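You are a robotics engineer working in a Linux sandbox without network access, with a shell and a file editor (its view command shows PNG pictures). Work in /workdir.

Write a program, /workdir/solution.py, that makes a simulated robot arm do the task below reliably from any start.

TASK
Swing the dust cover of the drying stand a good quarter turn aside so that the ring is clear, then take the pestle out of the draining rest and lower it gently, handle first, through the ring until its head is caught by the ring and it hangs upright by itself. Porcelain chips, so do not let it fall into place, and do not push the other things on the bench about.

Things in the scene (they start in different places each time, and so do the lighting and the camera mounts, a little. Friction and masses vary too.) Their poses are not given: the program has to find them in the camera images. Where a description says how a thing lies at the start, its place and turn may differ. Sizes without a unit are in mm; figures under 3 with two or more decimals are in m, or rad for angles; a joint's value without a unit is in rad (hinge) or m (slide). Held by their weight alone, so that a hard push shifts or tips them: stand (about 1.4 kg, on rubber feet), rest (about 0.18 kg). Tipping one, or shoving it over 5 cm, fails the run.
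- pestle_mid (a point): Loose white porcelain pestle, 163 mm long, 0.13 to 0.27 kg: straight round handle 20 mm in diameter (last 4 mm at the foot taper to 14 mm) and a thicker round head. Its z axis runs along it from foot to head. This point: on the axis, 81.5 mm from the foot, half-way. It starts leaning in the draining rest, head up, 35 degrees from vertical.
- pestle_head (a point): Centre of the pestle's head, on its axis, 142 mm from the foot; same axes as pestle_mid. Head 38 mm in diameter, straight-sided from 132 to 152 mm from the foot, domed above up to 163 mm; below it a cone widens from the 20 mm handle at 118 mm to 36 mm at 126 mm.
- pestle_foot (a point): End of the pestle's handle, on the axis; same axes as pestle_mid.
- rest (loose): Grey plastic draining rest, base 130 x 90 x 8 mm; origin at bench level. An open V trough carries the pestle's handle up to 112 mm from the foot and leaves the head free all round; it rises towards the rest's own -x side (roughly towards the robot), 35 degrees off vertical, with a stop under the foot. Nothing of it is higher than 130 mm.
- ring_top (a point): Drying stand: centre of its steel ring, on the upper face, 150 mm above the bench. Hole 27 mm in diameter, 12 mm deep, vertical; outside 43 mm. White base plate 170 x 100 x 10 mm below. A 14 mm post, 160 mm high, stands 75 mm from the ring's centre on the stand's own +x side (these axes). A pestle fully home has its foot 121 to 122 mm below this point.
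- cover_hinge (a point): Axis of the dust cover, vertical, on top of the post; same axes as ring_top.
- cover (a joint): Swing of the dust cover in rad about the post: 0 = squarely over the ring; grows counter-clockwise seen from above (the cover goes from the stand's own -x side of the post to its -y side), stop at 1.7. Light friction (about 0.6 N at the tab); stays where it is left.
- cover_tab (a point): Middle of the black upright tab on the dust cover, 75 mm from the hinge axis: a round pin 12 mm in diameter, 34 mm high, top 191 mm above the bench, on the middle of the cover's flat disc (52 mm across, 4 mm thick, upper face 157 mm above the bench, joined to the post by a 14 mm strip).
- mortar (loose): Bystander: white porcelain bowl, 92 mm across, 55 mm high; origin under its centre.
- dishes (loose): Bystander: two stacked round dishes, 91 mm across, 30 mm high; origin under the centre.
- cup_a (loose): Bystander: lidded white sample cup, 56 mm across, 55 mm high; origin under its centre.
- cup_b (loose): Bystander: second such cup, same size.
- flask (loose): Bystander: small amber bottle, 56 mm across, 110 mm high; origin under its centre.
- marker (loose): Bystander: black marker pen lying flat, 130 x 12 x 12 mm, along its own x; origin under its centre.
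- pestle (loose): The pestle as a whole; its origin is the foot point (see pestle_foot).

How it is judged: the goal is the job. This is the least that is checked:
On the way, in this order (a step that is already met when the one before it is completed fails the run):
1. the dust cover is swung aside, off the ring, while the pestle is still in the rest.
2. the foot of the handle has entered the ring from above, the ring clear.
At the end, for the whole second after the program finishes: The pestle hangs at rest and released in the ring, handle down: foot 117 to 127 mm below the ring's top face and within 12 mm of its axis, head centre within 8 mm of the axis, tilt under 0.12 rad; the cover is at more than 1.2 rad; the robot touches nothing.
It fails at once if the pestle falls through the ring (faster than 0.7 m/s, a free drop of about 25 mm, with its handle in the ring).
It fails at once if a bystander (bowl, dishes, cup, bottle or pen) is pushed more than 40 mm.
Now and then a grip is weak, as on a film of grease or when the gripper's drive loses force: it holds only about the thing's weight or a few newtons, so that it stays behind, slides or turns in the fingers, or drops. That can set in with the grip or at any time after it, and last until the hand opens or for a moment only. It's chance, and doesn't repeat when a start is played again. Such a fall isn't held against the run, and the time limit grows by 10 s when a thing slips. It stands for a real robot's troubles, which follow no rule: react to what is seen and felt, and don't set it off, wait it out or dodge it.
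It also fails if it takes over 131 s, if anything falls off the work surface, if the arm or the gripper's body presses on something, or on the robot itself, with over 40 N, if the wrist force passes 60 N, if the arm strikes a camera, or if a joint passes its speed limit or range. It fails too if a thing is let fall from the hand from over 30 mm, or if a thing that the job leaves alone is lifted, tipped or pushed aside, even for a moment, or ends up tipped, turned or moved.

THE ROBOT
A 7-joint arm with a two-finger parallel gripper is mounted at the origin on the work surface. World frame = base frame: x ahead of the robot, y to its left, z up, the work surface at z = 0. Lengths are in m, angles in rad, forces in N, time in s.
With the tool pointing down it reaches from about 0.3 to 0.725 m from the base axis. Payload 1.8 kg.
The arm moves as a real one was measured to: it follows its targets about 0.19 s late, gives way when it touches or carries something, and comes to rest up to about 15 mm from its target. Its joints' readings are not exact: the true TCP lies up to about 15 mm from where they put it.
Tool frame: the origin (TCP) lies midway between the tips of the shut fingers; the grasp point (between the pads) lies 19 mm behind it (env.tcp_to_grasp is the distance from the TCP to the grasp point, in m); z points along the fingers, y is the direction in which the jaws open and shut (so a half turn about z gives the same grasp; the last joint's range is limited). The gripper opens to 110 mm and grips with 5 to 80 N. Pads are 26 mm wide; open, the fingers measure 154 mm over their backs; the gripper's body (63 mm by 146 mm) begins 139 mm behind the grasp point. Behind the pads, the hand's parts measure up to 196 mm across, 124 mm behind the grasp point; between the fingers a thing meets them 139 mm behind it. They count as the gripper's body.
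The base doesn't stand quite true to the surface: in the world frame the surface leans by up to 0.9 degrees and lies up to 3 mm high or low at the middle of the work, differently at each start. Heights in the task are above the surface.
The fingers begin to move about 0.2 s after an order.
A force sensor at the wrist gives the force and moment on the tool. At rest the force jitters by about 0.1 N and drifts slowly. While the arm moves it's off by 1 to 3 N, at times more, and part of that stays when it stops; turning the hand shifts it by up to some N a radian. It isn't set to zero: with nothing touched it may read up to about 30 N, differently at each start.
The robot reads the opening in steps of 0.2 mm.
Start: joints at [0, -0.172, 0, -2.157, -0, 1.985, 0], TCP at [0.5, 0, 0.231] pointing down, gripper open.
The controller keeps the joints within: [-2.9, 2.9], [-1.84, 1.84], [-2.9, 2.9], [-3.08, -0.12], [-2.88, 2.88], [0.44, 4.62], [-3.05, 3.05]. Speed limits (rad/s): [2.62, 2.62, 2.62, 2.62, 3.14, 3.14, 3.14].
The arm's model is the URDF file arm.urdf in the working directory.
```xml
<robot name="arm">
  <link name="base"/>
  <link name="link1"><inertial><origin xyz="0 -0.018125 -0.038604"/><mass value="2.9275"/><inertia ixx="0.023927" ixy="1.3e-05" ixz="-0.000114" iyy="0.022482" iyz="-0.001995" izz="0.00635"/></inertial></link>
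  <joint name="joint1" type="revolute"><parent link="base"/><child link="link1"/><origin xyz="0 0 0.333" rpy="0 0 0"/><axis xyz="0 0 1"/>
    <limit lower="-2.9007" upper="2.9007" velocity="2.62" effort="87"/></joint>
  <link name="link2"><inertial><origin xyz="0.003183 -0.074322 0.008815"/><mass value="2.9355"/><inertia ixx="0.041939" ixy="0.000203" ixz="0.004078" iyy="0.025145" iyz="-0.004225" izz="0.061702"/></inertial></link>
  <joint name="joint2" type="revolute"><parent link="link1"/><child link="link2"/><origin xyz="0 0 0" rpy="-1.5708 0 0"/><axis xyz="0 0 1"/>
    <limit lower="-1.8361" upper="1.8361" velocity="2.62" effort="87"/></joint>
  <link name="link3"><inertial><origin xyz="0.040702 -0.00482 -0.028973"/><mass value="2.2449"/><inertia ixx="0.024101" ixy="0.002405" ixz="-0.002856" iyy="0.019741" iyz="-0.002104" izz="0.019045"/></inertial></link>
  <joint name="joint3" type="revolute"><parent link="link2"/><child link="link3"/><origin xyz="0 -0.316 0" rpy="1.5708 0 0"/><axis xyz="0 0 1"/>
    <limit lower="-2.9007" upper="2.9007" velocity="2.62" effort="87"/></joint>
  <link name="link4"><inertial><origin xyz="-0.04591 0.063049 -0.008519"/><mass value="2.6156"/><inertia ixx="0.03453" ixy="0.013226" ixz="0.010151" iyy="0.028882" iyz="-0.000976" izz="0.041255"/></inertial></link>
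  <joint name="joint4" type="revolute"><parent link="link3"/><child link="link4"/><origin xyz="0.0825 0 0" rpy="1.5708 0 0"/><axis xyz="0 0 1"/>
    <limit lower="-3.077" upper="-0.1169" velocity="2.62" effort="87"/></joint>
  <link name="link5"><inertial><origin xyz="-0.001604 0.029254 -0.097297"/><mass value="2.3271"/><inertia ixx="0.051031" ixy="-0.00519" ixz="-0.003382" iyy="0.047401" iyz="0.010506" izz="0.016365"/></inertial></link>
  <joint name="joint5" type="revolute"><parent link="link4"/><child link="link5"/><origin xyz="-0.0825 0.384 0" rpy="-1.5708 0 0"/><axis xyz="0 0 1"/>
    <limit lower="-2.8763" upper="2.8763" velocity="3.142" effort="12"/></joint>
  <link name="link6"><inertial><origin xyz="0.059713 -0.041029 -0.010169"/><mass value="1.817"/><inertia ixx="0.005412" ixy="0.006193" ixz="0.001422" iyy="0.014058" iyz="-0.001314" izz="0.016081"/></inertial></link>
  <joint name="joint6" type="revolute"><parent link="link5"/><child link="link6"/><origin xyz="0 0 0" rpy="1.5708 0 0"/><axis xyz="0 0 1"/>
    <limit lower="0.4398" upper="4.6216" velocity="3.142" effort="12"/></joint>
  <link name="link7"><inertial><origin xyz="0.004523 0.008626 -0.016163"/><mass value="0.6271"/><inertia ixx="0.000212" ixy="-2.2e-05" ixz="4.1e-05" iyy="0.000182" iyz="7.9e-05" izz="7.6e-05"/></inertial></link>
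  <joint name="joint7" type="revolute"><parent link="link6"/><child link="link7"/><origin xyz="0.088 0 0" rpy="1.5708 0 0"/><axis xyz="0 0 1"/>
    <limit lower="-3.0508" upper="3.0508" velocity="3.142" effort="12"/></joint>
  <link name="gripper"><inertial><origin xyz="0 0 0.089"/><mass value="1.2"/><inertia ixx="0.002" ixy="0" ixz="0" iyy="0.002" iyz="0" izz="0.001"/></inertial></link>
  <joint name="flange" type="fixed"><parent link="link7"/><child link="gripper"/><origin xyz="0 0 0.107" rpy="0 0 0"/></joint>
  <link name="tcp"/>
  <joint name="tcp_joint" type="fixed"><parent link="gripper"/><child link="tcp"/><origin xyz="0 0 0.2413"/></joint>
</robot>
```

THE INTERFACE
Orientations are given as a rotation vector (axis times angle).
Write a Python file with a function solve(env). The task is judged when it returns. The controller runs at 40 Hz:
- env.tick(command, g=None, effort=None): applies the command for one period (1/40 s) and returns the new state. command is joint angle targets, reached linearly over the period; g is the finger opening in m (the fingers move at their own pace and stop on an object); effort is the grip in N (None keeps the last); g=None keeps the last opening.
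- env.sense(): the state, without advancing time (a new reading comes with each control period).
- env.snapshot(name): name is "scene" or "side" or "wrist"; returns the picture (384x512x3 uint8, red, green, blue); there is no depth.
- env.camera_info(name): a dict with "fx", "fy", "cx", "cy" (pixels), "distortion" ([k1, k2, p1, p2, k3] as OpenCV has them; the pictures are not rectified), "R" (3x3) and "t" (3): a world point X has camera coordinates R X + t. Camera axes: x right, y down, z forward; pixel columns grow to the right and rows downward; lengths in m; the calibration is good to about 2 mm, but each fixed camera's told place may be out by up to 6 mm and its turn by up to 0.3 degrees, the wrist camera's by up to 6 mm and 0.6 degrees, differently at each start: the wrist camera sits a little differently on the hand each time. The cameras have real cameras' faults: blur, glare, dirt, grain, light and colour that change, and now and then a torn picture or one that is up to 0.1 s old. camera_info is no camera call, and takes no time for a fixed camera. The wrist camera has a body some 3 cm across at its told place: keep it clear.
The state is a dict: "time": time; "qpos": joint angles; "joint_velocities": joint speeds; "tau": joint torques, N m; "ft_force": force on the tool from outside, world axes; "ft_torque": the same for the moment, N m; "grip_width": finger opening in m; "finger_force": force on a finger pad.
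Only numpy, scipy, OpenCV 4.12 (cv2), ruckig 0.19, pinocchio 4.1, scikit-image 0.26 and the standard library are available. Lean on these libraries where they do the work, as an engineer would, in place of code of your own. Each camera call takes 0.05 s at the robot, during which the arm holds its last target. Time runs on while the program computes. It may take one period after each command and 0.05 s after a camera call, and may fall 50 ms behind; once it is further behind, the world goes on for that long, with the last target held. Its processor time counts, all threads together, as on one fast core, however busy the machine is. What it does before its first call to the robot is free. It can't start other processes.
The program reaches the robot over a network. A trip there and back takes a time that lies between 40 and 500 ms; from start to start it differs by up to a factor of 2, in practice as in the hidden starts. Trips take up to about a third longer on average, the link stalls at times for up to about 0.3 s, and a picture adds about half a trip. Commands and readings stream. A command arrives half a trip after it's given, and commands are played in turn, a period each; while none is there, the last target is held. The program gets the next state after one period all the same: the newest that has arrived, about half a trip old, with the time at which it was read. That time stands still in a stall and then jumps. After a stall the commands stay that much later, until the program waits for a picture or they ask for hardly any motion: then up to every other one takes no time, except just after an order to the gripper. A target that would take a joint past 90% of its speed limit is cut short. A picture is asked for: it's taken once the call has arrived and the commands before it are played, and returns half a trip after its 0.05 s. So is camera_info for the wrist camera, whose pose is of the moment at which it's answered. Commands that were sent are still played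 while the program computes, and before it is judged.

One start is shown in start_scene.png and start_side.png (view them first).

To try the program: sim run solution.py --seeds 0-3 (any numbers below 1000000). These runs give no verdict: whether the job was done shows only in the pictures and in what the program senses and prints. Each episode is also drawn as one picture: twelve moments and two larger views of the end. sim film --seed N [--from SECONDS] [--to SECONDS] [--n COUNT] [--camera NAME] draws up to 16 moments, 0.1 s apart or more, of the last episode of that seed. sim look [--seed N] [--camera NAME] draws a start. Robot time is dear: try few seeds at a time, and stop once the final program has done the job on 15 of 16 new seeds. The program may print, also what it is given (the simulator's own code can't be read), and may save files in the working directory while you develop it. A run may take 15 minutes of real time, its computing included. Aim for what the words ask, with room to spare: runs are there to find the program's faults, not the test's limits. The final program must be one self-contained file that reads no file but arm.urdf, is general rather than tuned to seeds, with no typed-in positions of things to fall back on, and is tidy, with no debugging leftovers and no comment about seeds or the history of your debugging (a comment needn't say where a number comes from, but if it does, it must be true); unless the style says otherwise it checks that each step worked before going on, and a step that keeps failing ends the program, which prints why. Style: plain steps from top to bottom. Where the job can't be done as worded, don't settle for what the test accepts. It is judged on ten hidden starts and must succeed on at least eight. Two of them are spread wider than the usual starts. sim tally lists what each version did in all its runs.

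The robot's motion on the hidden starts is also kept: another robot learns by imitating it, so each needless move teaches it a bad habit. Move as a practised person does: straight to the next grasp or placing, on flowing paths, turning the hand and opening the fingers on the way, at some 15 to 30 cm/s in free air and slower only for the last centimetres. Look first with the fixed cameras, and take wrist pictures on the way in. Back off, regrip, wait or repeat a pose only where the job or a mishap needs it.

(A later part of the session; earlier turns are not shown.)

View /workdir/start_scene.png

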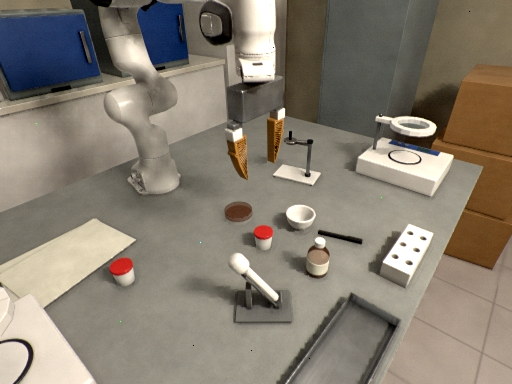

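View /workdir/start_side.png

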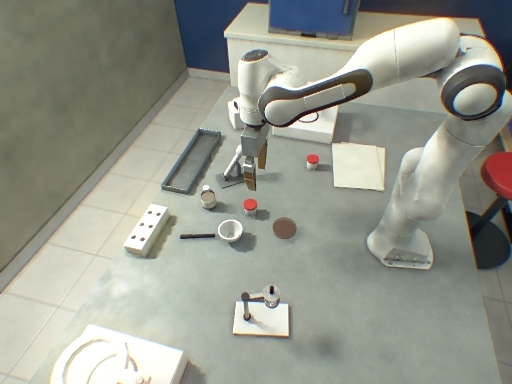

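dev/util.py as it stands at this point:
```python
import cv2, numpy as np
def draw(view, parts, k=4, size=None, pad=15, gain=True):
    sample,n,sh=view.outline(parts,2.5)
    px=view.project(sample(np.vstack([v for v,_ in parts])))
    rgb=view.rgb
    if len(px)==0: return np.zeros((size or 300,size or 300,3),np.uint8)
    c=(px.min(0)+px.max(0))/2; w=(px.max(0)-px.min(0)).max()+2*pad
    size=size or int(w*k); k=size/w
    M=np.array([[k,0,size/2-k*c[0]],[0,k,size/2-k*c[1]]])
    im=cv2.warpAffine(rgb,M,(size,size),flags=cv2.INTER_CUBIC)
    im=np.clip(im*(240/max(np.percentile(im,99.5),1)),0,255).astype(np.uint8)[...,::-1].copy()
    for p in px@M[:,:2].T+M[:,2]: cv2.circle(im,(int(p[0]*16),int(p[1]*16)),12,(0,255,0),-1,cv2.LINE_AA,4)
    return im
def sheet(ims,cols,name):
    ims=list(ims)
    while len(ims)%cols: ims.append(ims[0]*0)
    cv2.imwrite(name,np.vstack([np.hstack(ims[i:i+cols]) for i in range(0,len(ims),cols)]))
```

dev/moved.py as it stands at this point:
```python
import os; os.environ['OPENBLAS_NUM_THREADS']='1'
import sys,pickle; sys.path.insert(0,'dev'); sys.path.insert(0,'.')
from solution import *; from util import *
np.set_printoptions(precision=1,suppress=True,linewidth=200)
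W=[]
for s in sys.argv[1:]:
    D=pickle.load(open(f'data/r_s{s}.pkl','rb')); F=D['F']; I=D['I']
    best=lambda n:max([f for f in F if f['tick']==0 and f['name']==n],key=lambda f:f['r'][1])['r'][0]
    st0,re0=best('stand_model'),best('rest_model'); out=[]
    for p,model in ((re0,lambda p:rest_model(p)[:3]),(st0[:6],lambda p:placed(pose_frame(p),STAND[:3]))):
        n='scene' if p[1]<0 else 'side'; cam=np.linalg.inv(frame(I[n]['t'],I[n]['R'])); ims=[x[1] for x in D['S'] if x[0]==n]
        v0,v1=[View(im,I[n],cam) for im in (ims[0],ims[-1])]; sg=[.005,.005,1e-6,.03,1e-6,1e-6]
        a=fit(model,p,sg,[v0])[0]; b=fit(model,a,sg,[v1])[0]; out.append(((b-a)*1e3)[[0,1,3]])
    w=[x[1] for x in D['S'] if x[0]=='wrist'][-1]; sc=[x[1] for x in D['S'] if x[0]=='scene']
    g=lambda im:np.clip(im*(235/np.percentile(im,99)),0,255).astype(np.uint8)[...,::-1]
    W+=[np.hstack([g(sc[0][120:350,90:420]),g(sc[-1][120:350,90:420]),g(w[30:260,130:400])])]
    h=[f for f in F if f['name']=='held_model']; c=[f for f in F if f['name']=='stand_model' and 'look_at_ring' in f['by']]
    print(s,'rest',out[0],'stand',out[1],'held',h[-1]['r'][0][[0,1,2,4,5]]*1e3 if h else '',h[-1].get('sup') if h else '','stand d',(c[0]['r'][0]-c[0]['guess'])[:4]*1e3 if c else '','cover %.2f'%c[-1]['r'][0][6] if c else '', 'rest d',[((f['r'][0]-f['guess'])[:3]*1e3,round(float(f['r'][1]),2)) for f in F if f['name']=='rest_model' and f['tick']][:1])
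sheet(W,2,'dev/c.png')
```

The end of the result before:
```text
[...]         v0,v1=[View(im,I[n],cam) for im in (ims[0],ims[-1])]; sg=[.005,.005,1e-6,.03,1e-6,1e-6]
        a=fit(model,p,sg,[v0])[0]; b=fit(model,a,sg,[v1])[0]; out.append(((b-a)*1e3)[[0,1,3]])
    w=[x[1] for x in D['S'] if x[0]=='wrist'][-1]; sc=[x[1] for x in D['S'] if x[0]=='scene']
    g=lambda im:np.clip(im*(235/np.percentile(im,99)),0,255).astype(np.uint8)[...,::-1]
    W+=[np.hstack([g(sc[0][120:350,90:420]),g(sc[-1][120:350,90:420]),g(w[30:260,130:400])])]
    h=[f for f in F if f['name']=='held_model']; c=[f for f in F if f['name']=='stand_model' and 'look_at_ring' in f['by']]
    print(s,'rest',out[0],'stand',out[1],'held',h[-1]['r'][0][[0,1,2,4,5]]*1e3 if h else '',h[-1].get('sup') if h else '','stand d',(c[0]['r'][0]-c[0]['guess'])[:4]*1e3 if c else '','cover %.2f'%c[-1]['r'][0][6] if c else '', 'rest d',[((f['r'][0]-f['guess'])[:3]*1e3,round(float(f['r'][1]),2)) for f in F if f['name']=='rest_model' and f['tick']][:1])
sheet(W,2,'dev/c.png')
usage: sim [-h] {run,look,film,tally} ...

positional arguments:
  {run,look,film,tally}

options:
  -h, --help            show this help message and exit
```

```bash
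cd /workdir && sed -i 's/    rgb=view.rgb/    rgb=getattr(view,"rgb",None)\n    if rgb is None: return np.zeros((size or 300,size or 300,3),np.uint8)/' dev/util.py; sim run solution.py --seeds 100-103 | tee data/final.txt
```

```text
seed 100: ran (26.02 s, 1.23 s of it while the program computed)
  peaks (forces smoothed over 0.04 s; joint_speed as a share of its limit): {'wrist_N': 4.54, 'joint_speed': 0.51}
  printed:
    The cover is aside and the pestle hangs in the ring.
seed 101: ran (23.86 s, 1.19 s of it while the program computed)
  peaks (forces smoothed over 0.04 s; joint_speed as a share of its limit): {'wrist_N': 4.56, 'joint_speed': 0.54}
  printed:
    The cover is aside and the pestle hangs in the ring.
seed 102: ran (23.22 s, 1.24 s of it while the program computed)
  peaks (forces smoothed over 0.04 s; joint_speed as a share of its limit): {'wrist_N': 5.14, 'joint_speed': 0.56}
  printed:
    The cover is aside and the pestle hangs in the ring.
seed 103: ran (23.79 s, 1.15 s of it while the program computed)
  peaks (forces smoothed over 0.04 s; joint_speed as a share of its limit): {'wrist_N': 4.66, 'joint_speed': 0.53}
  printed:
    The cover is aside and the pestle hangs in the ring.
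seed 100 drawn, picture: /workdir/pics/film_65_100.png
seed 101 drawn, picture: /workdir/pics/film_65_101.png
seed 102 drawn, picture: /workdir/pics/film_65_102.png
seed 103 drawn, picture: /workdir/pics/film_65_103.png
4 run
```

View /workdir/pics/film_65_100.png

```bash
cd /workdir && cat > dev/ends.py <<'E'
import sys,cv2,numpy as np,glob
rows=[]
for s in sys.argv[1:]:
    f=sorted(glob.glob(f'pics/film_*_{s}.png'),key=lambda f:int(f.split('_')[1]))[-1]; im=cv2.imread(f)
    a=cv2.resize(im[0:225,0:300][60:225,40:260],(440,330),interpolation=cv2.INTER_CUBIC); b=cv2.resize(im[450:675,900:1200][60:225,40:260],(440,330),interpolation=cv2.INTER_CUBIC)
    w=cv2.resize(im[675:,0:600],(440,330),interpolation=cv2.INTER_AREA); sd=im[675:,600:][90:420,40:480]
    r=np.hstack([a,b,w,sd]); cv2.putText(r,s,(5,25),0,.9,(0,255,255),2); rows.append(r)
cv2.imwrite('dev/e.png',np.vstack(rows))
E
python dev/ends.py 100 101 102 103
```

View /workdir/dev/e.png

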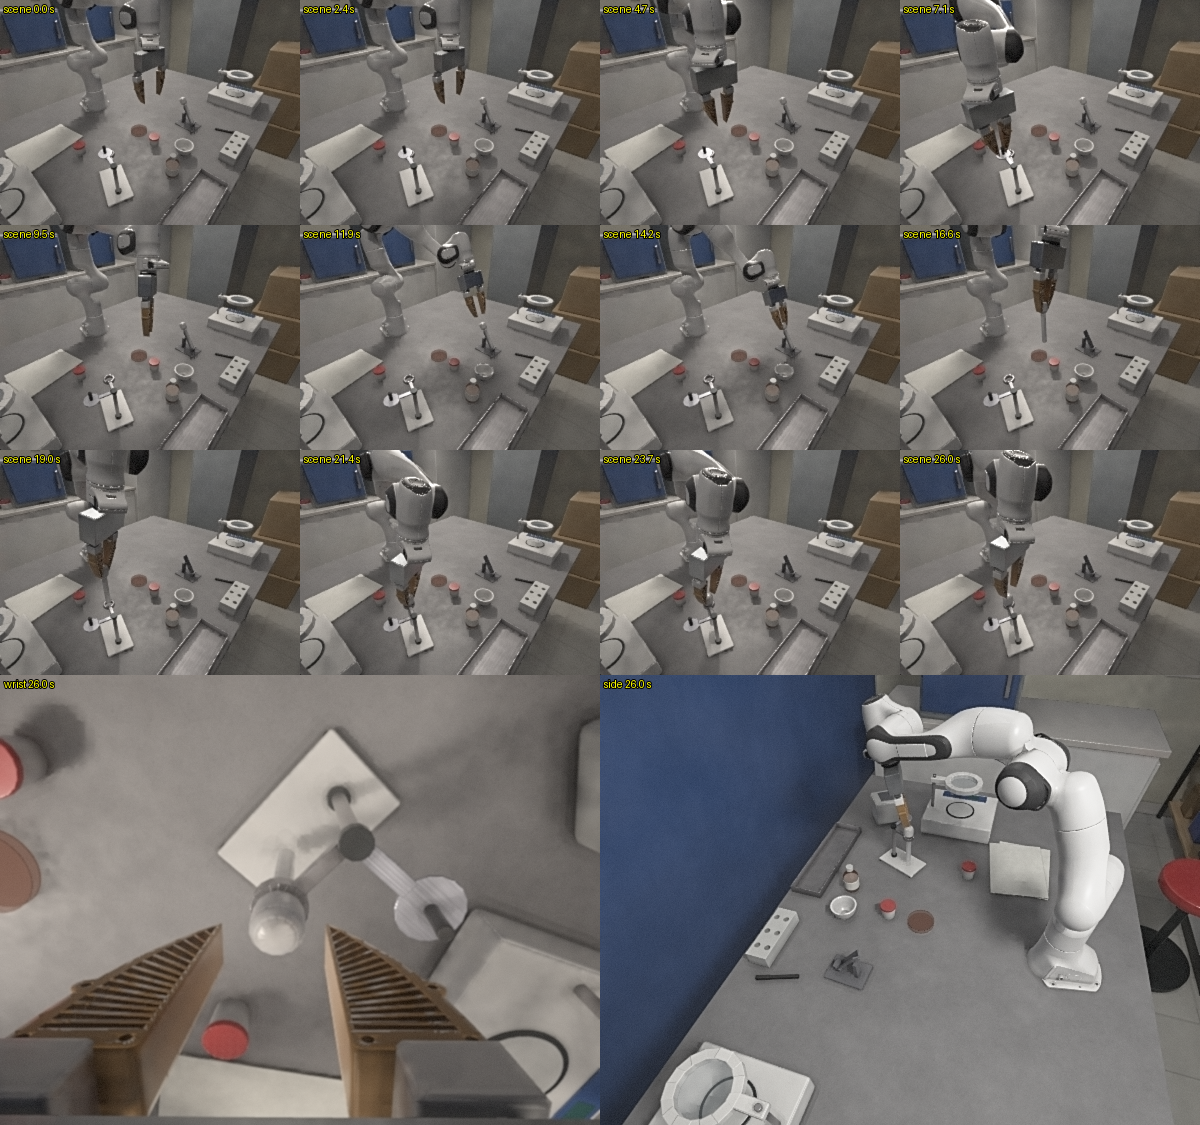

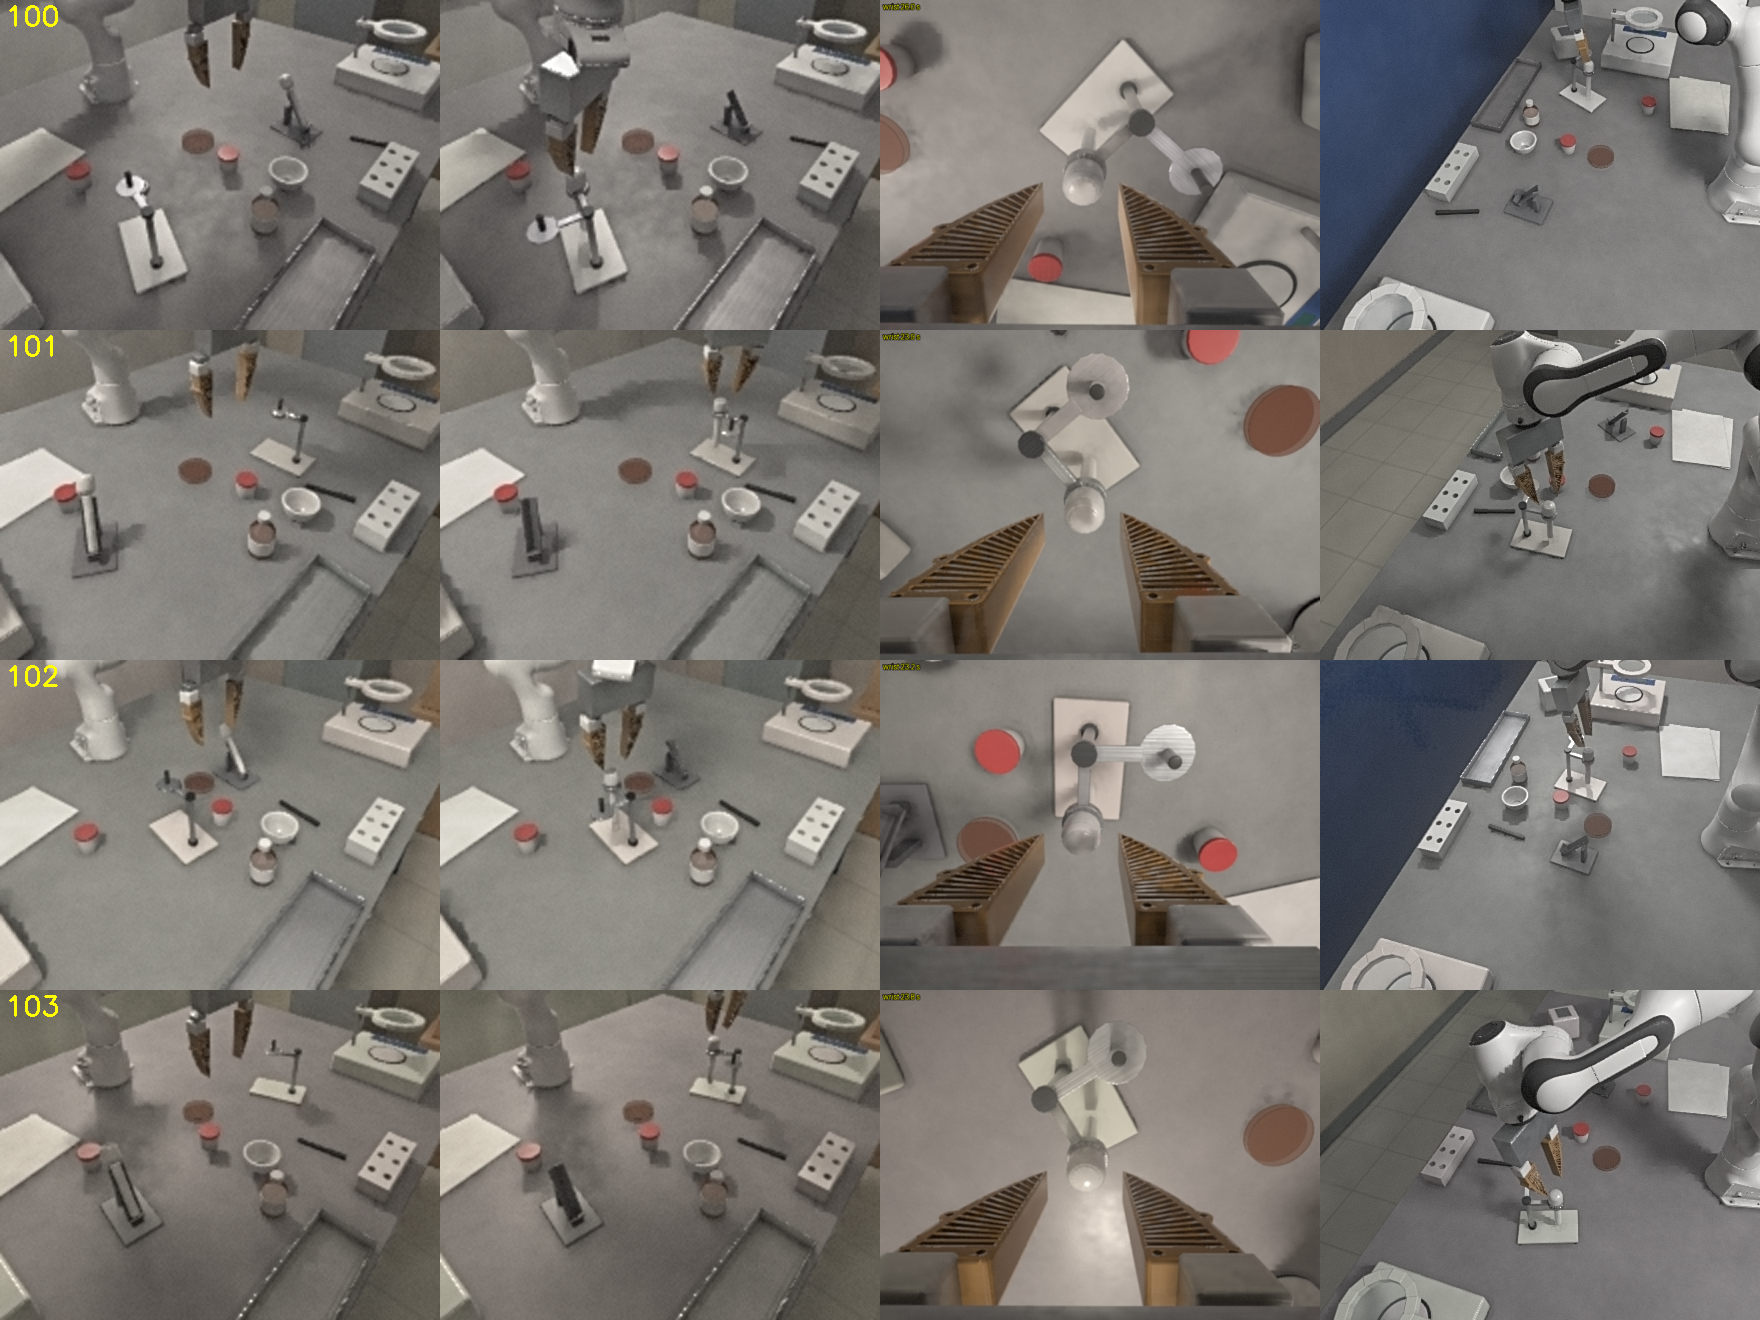

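```bash
cd /workdir && sim run solution.py --seeds 104-107 | tee -a data/final.txt | grep -v drawn; python dev/ends.py 104 105 106 107
```

View /workdir/dev/e.png

```text
seed 104: ran (22.32 s, 1.15 s of it while the program computed)
  peaks (forces smoothed over 0.04 s; joint_speed as a share of its limit): {'wrist_N': 3.99, 'joint_speed': 0.51}
  printed:
    The cover is aside and the pestle hangs in the ring.
seed 105: ran (24.61 s, 1.18 s of it while the program computed)
  peaks (forces smoothed over 0.04 s; joint_speed as a share of its limit): {'wrist_N': 4.59, 'joint_speed': 0.56}
  printed:
    The cover is aside and the pestle hangs in the ring.
seed 106: ran (22.8 s, 1.15 s of it while the program computed)
  peaks (forces smoothed over 0.04 s; joint_speed as a share of its limit): {'wrist_N': 4.86, 'joint_speed': 0.54}
  printed:
    The cover is aside and the pestle hangs in the ring.
seed 107: ran (22.17 s, 1.12 s of it while the program computed)
  peaks (forces smoothed over 0.04 s; joint_speed as a share of its limit): {'wrist_N': 4.2, 'joint_speed': 0.53}
  printed:
    The cover is aside and the pestle hangs in the ring.
4 run
```

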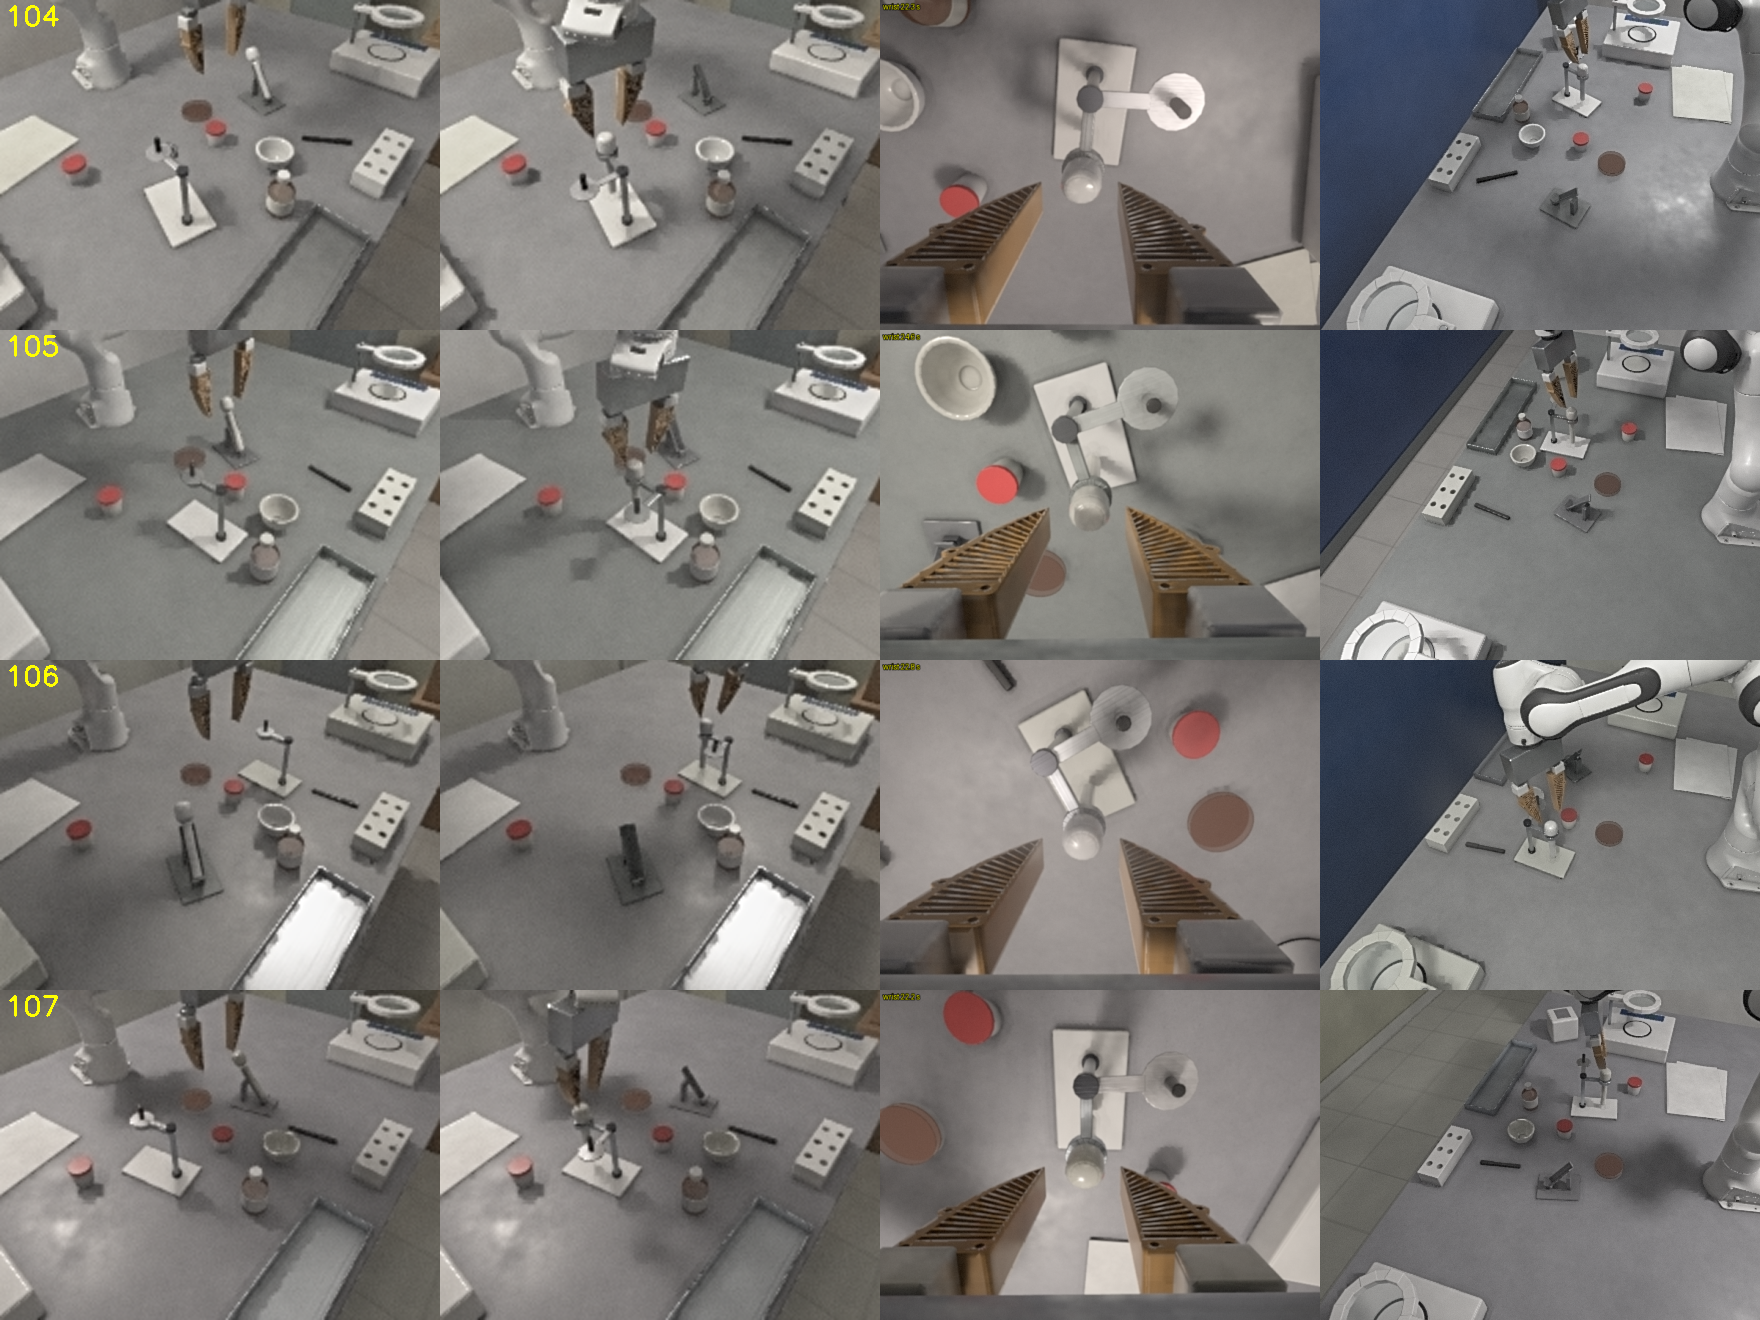

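```bash
cd /workdir && sim run solution.py --seeds 108-111 | tee -a data/final.txt | grep -v drawn; python dev/ends.py 108 109 110 111
```

View /workdir/dev/e.png

```text
seed 108: ran (24.1 s, 1.35 s of it while the program computed)
  peaks (forces smoothed over 0.04 s; joint_speed as a share of its limit): {'wrist_N': 4.25, 'joint_speed': 0.5}
  printed:
    The cover is aside and the pestle hangs in the ring.
seed 109: ran (24.52 s, 1.31 s of it while the program computed)
  peaks (forces smoothed over 0.04 s; joint_speed as a share of its limit): {'wrist_N': 4.3, 'joint_speed': 0.54}
  printed:
    The cover is aside and the pestle hangs in the ring.
seed 110: ran (25.3 s, 1.2 s of it while the program computed)
  peaks (forces smoothed over 0.04 s; joint_speed as a share of its limit): {'wrist_N': 4.94, 'joint_speed': 0.54}
  printed:
    The cover is aside and the pestle hangs in the ring.
seed 111: ran (25.23 s, 1.43 s of it while the program computed)
  peaks (forces smoothed over 0.04 s; joint_speed as a share of its limit): {'wrist_N': 4.57, 'joint_speed': 0.51}
  printed:
    The cover is aside and the pestle hangs in the ring.
4 run
```

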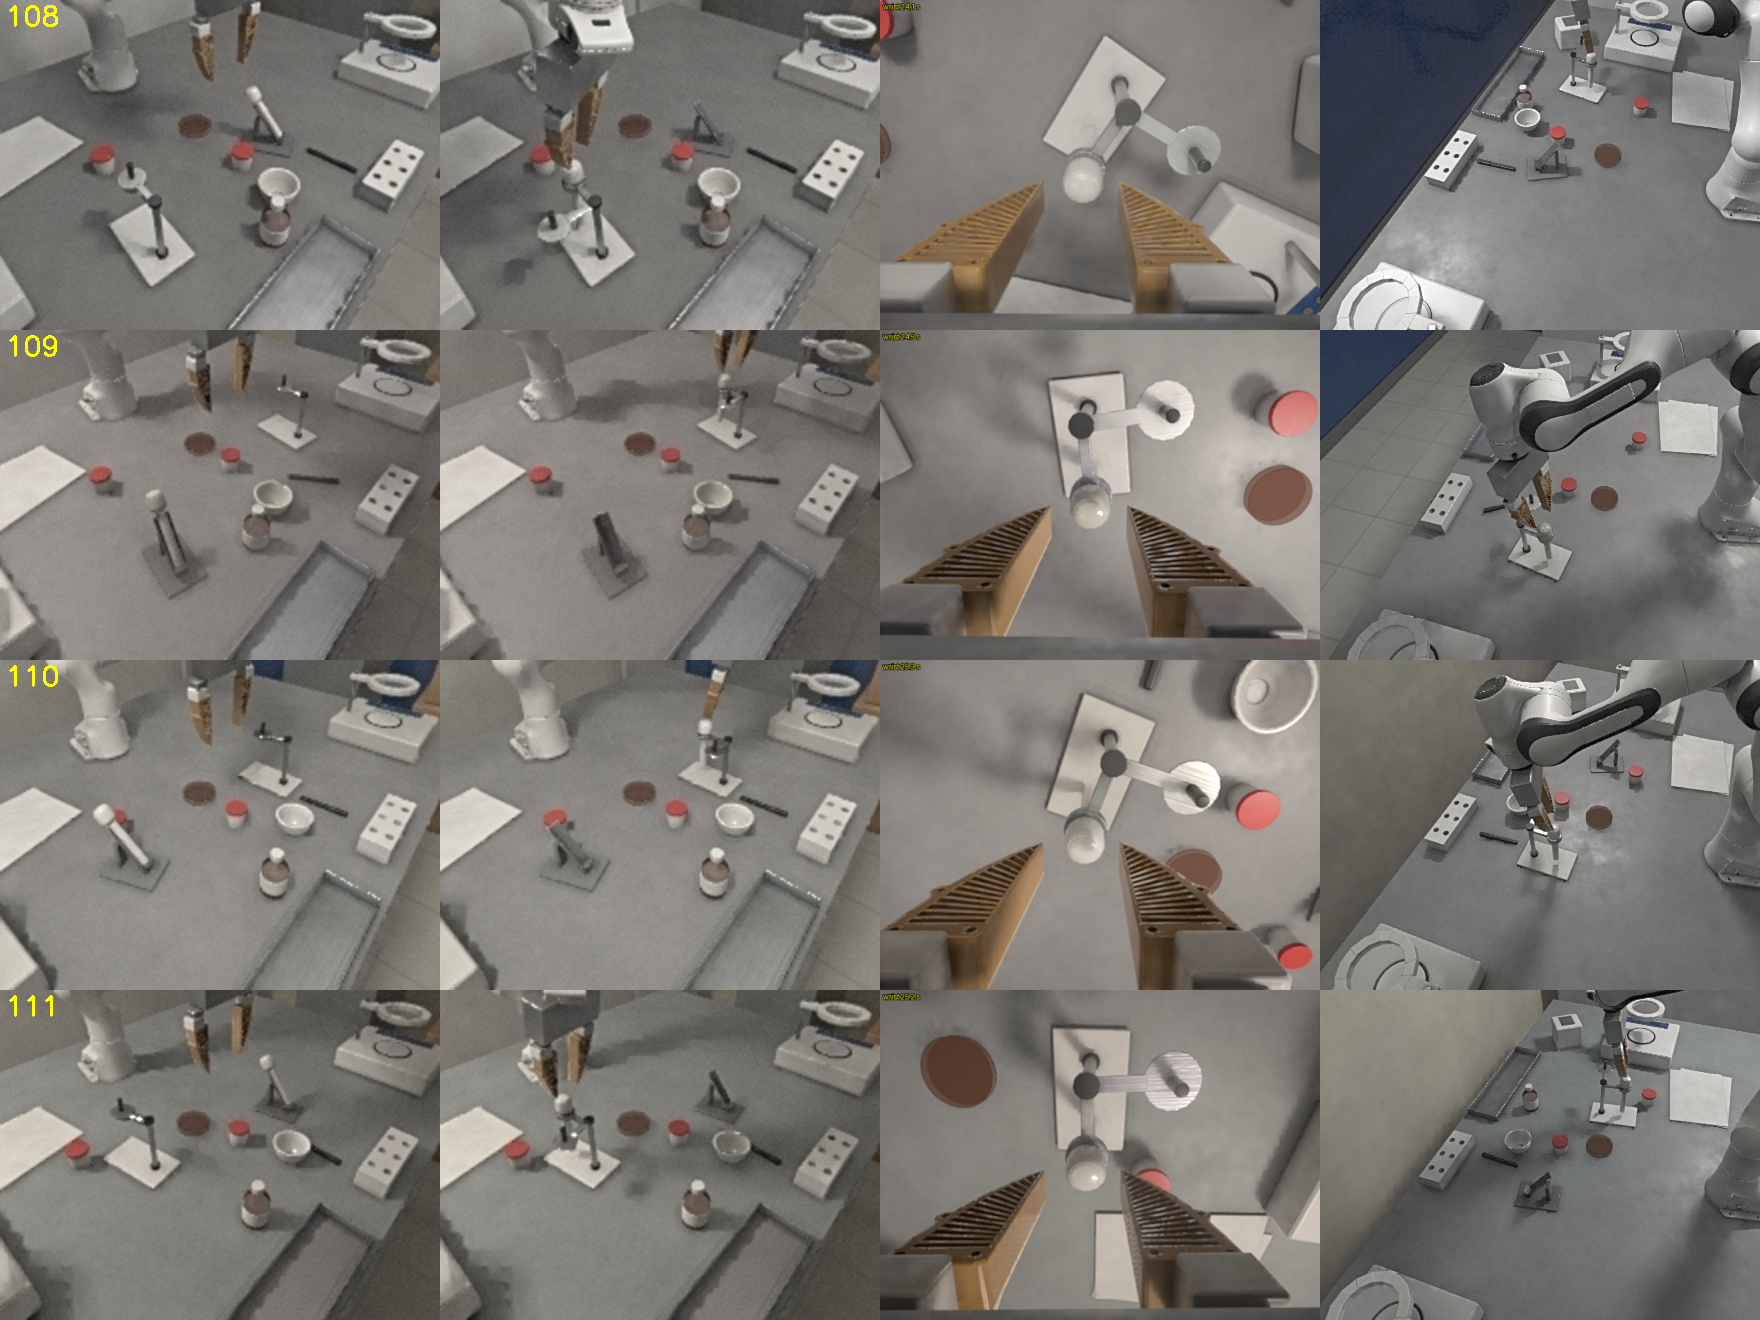

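```bash
cd /workdir && sim run solution.py --seeds 112-115 | tee -a data/final.txt | grep -v drawn; python dev/ends.py 112 113 114 115; sim tally
```

View /workdir/dev/e.png

```text
seed 112: ran (24.87 s, 1.07 s of it while the program computed)
  peaks (forces smoothed over 0.04 s; joint_speed as a share of its limit): {'wrist_N': 4.61, 'joint_speed': 0.5}
  printed:
    The cover is aside and the pestle hangs in the ring.
seed 113: ran (24.99 s, 1.32 s of it while the program computed)
  peaks (forces smoothed over 0.04 s; joint_speed as a share of its limit): {'wrist_N': 4.84, 'joint_speed': 0.5}
  printed:
    The cover is aside and the pestle hangs in the ring.
seed 114: ran (23.42 s, 1.3 s of it while the program computed)
  peaks (forces smoothed over 0.04 s; joint_speed as a share of its limit): {'wrist_N': 5.09, 'joint_speed': 0.54}
  printed:
    The cover is aside and the pestle hangs in the ring.
seed 115: ran (25.75 s, 1.23 s of it while the program computed)
  peaks (forces smoothed over 0.04 s; joint_speed as a share of its limit): {'wrist_N': 4.32, 'joint_speed': 0.51}
  printed:
    The cover is aside and the pestle hangs in the ring.
4 run
version 1, dev/probe0.py: 2 runs, on seeds 0-1; peak wrist force 0 N, highest fall 0 mm, largest shift of a thing to be left alone 0 mm
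version 2, dev/probe0.py: 24 runs, on seeds 0-23; peak wrist force 0 N, highest fall 0 mm, largest shift of a thing to be left alone 0 mm
version 3, dev/probe1.py: 4 runs, on seeds 0-3; peak wrist force 2 N, highest fall 0 mm, largest shift of a thing to be left alone 0 mm
version 4, dev/logged.py: 2 runs, on seeds 0-1; peak wrist force 10 N, highest fall 0 mm, largest shift of a thing to be left alone 9 mm
version 5, dev/logged.py: 4 runs, on seeds 1-4; peak wrist force 22 N, highest fall 106 mm, largest shift of a thing to be left alone 8 mm
version 6, dev/logged.py: 4 runs, on seeds 3-6; peak wrist force 5 N, highest fall 0 mm, largest shift of a thing to be left alone 3 mm
version 7, dev/logged.py: 8 runs, on seeds 7-14; peak wrist force 5 N, highest fall 0 mm, largest shift of a thing to be left alone 5 mm
version 8, dev/logged.py: 6 runs, on seeds 15-20; peak wrist force 5 N, highest fall 0 mm, largest shift of a thing to be left alone 2 mm
version 9, dev/logged.py: 4 runs, on seeds 21-24; peak wrist force 8 N, highest fall 164 mm, largest shift of a thing to be left alone 2 mm
version 10, dev/logged.py: 3 runs, on seeds 24-26; peak wrist force 10 N, highest fall 171 mm, largest shift of a thing to be left alone 56 mm
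version 11, solution.py as it stands: 16 runs, on seeds 100-115; peak wrist force 5 N, highest fall 0 mm, largest shift of a thing to be left alone 2 mm
```

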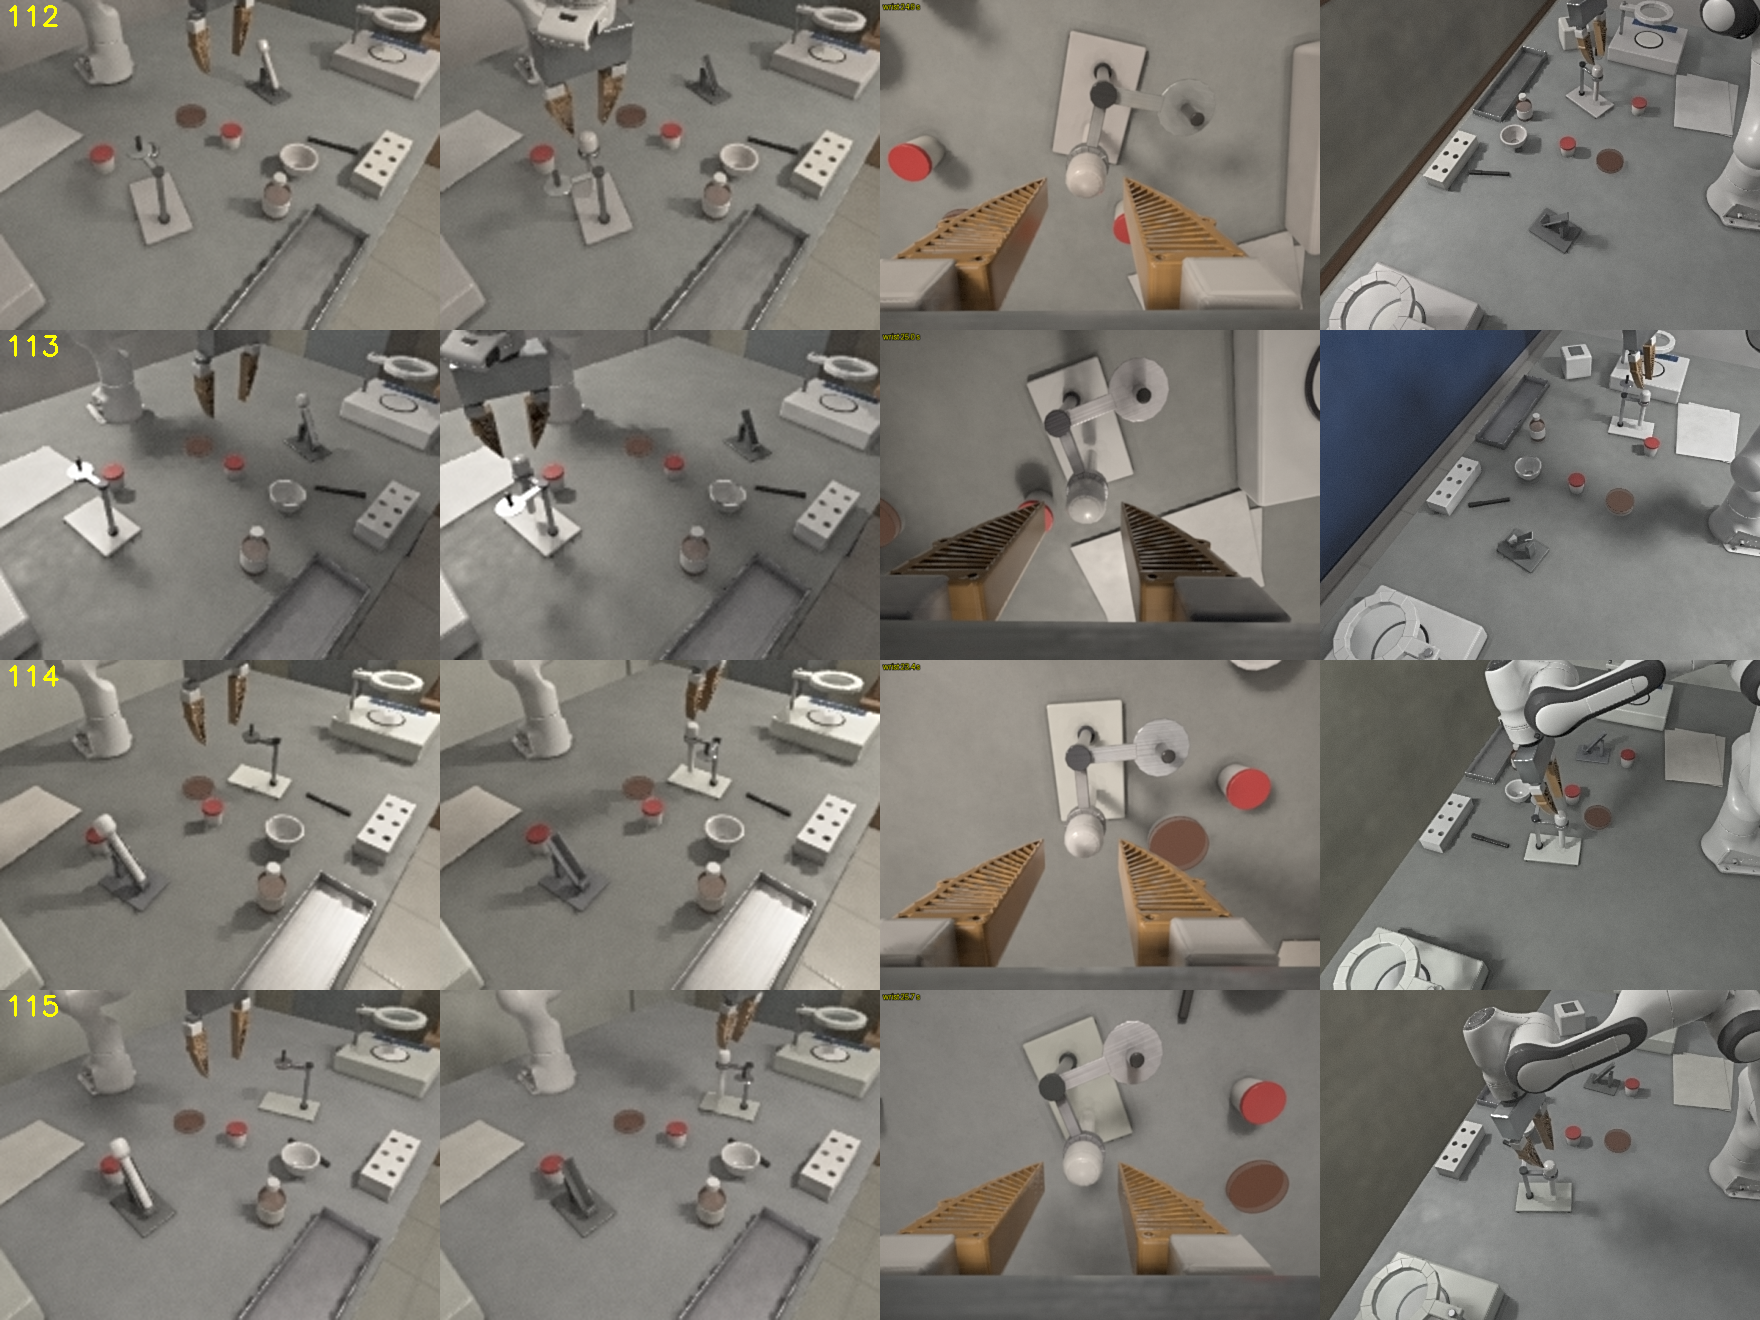

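```bash
cd /workdir && python - <<'E'
import pickle,cv2,numpy as np
rows=[]
for s in (24,25,26):
    D=pickle.load(open(f'data/r_s{s}.pkl','rb')); sc=[x for x in D['S'] if x[0]=='scene']
    print(s,[round(x[2]['time'],1) for x in sc])
    t={24:14,25:17,26:16}[s]; mid=[x for x in sc if x[2]['time']>t][0]
    g=lambda x:cv2.putText(cv2.resize(np.clip(x[1][130:340,90:400]*(235/np.percentile(x[1],99)),0,255).astype(np.uint8)[...,::-1].copy(),None,fx=2,fy=2,interpolation=cv2.INTER_CUBIC),f"{s} t={x[2]['time']:.1f}",(5,25),0,.8,(0,255,255),2)
    rows.append(np.hstack([g(sc[0]),g(mid),g(sc[-1])]))
cv2.imwrite('dev/e.png',np.vstack(rows))
E
```

View /workdir/dev/e.png

```text
24 [0.9, 15.3, 26.1, 33.5]
25 [0.9, 11.7, 18.9, 30.2, 38.0]
26 [0.6, 10.4, 17.3, 38.1, 45.1]
```

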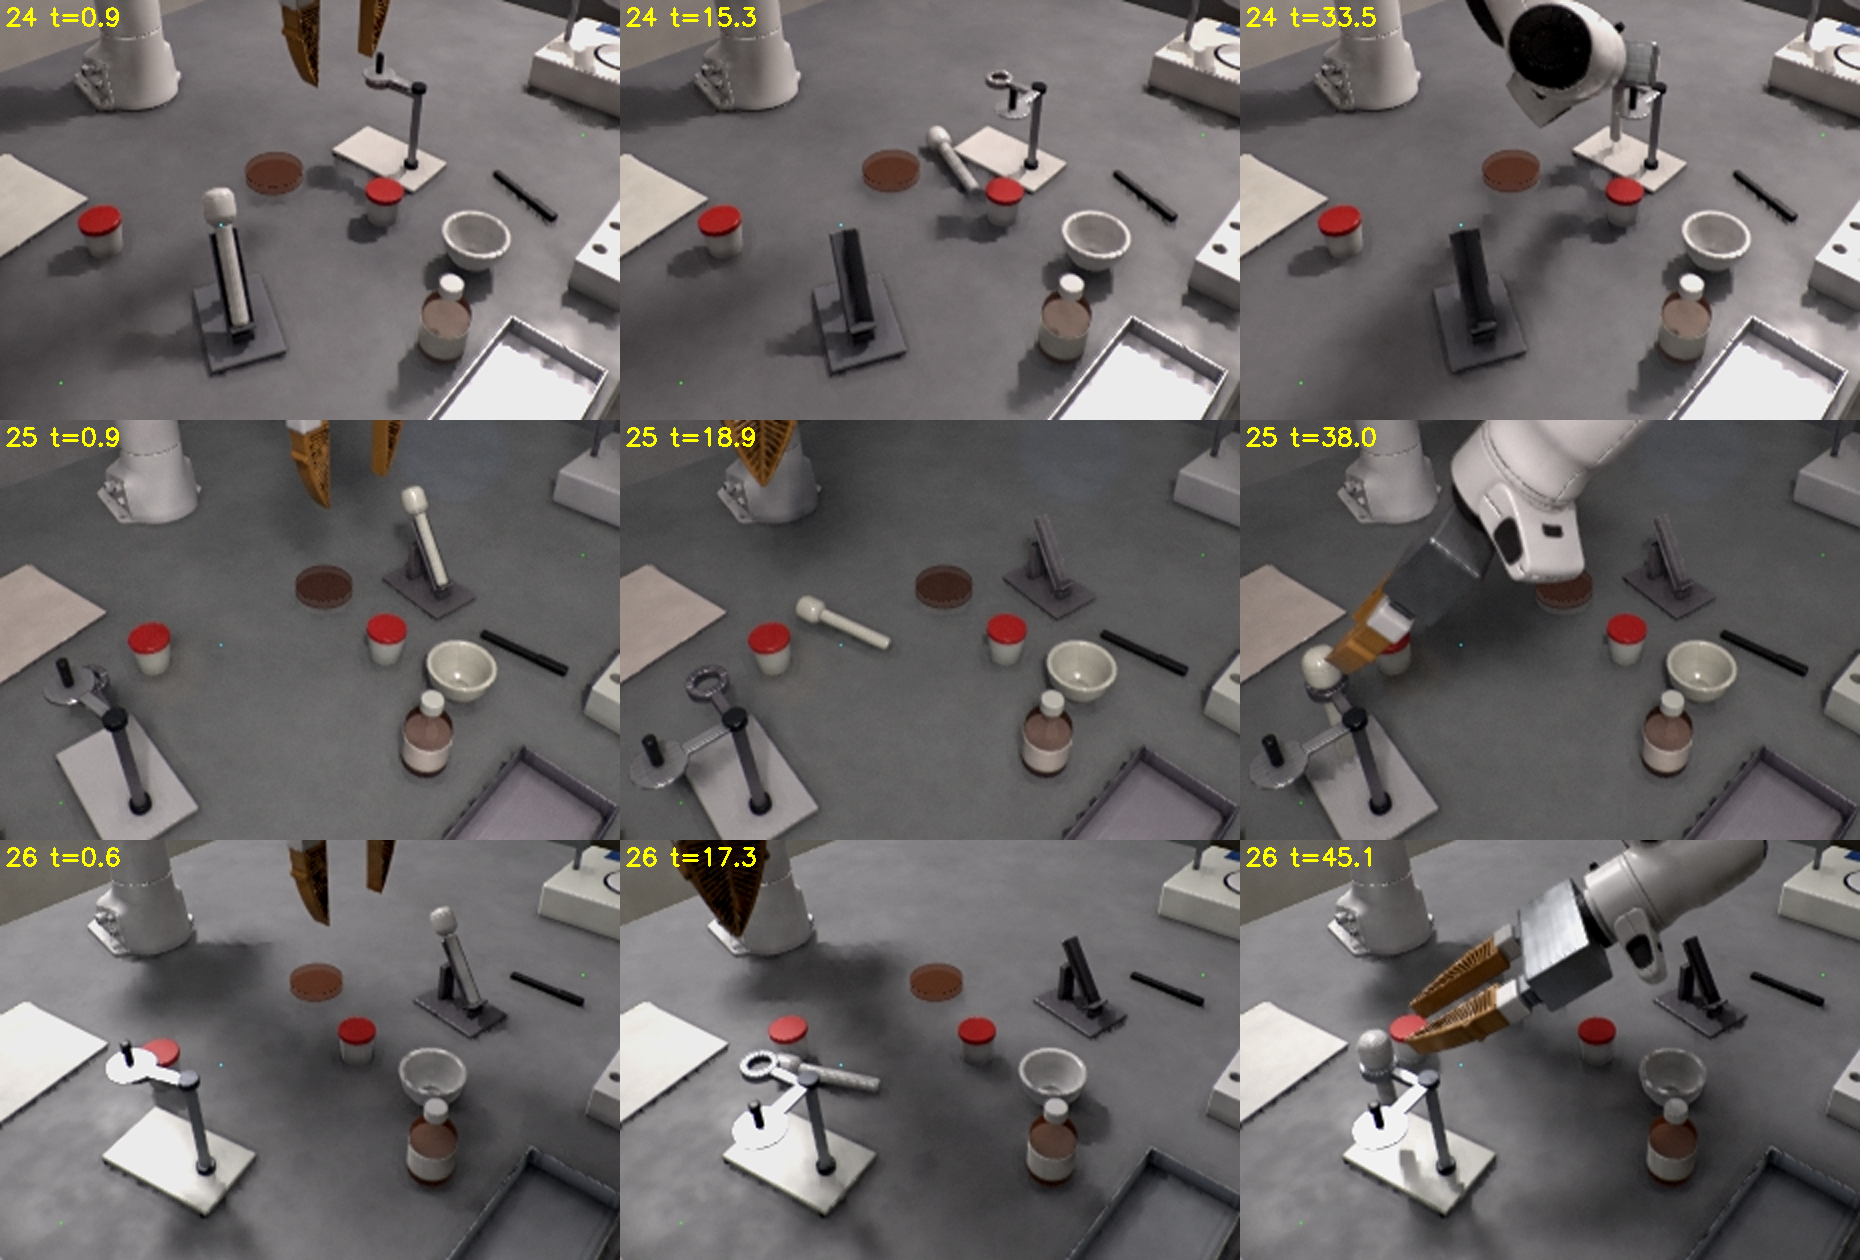

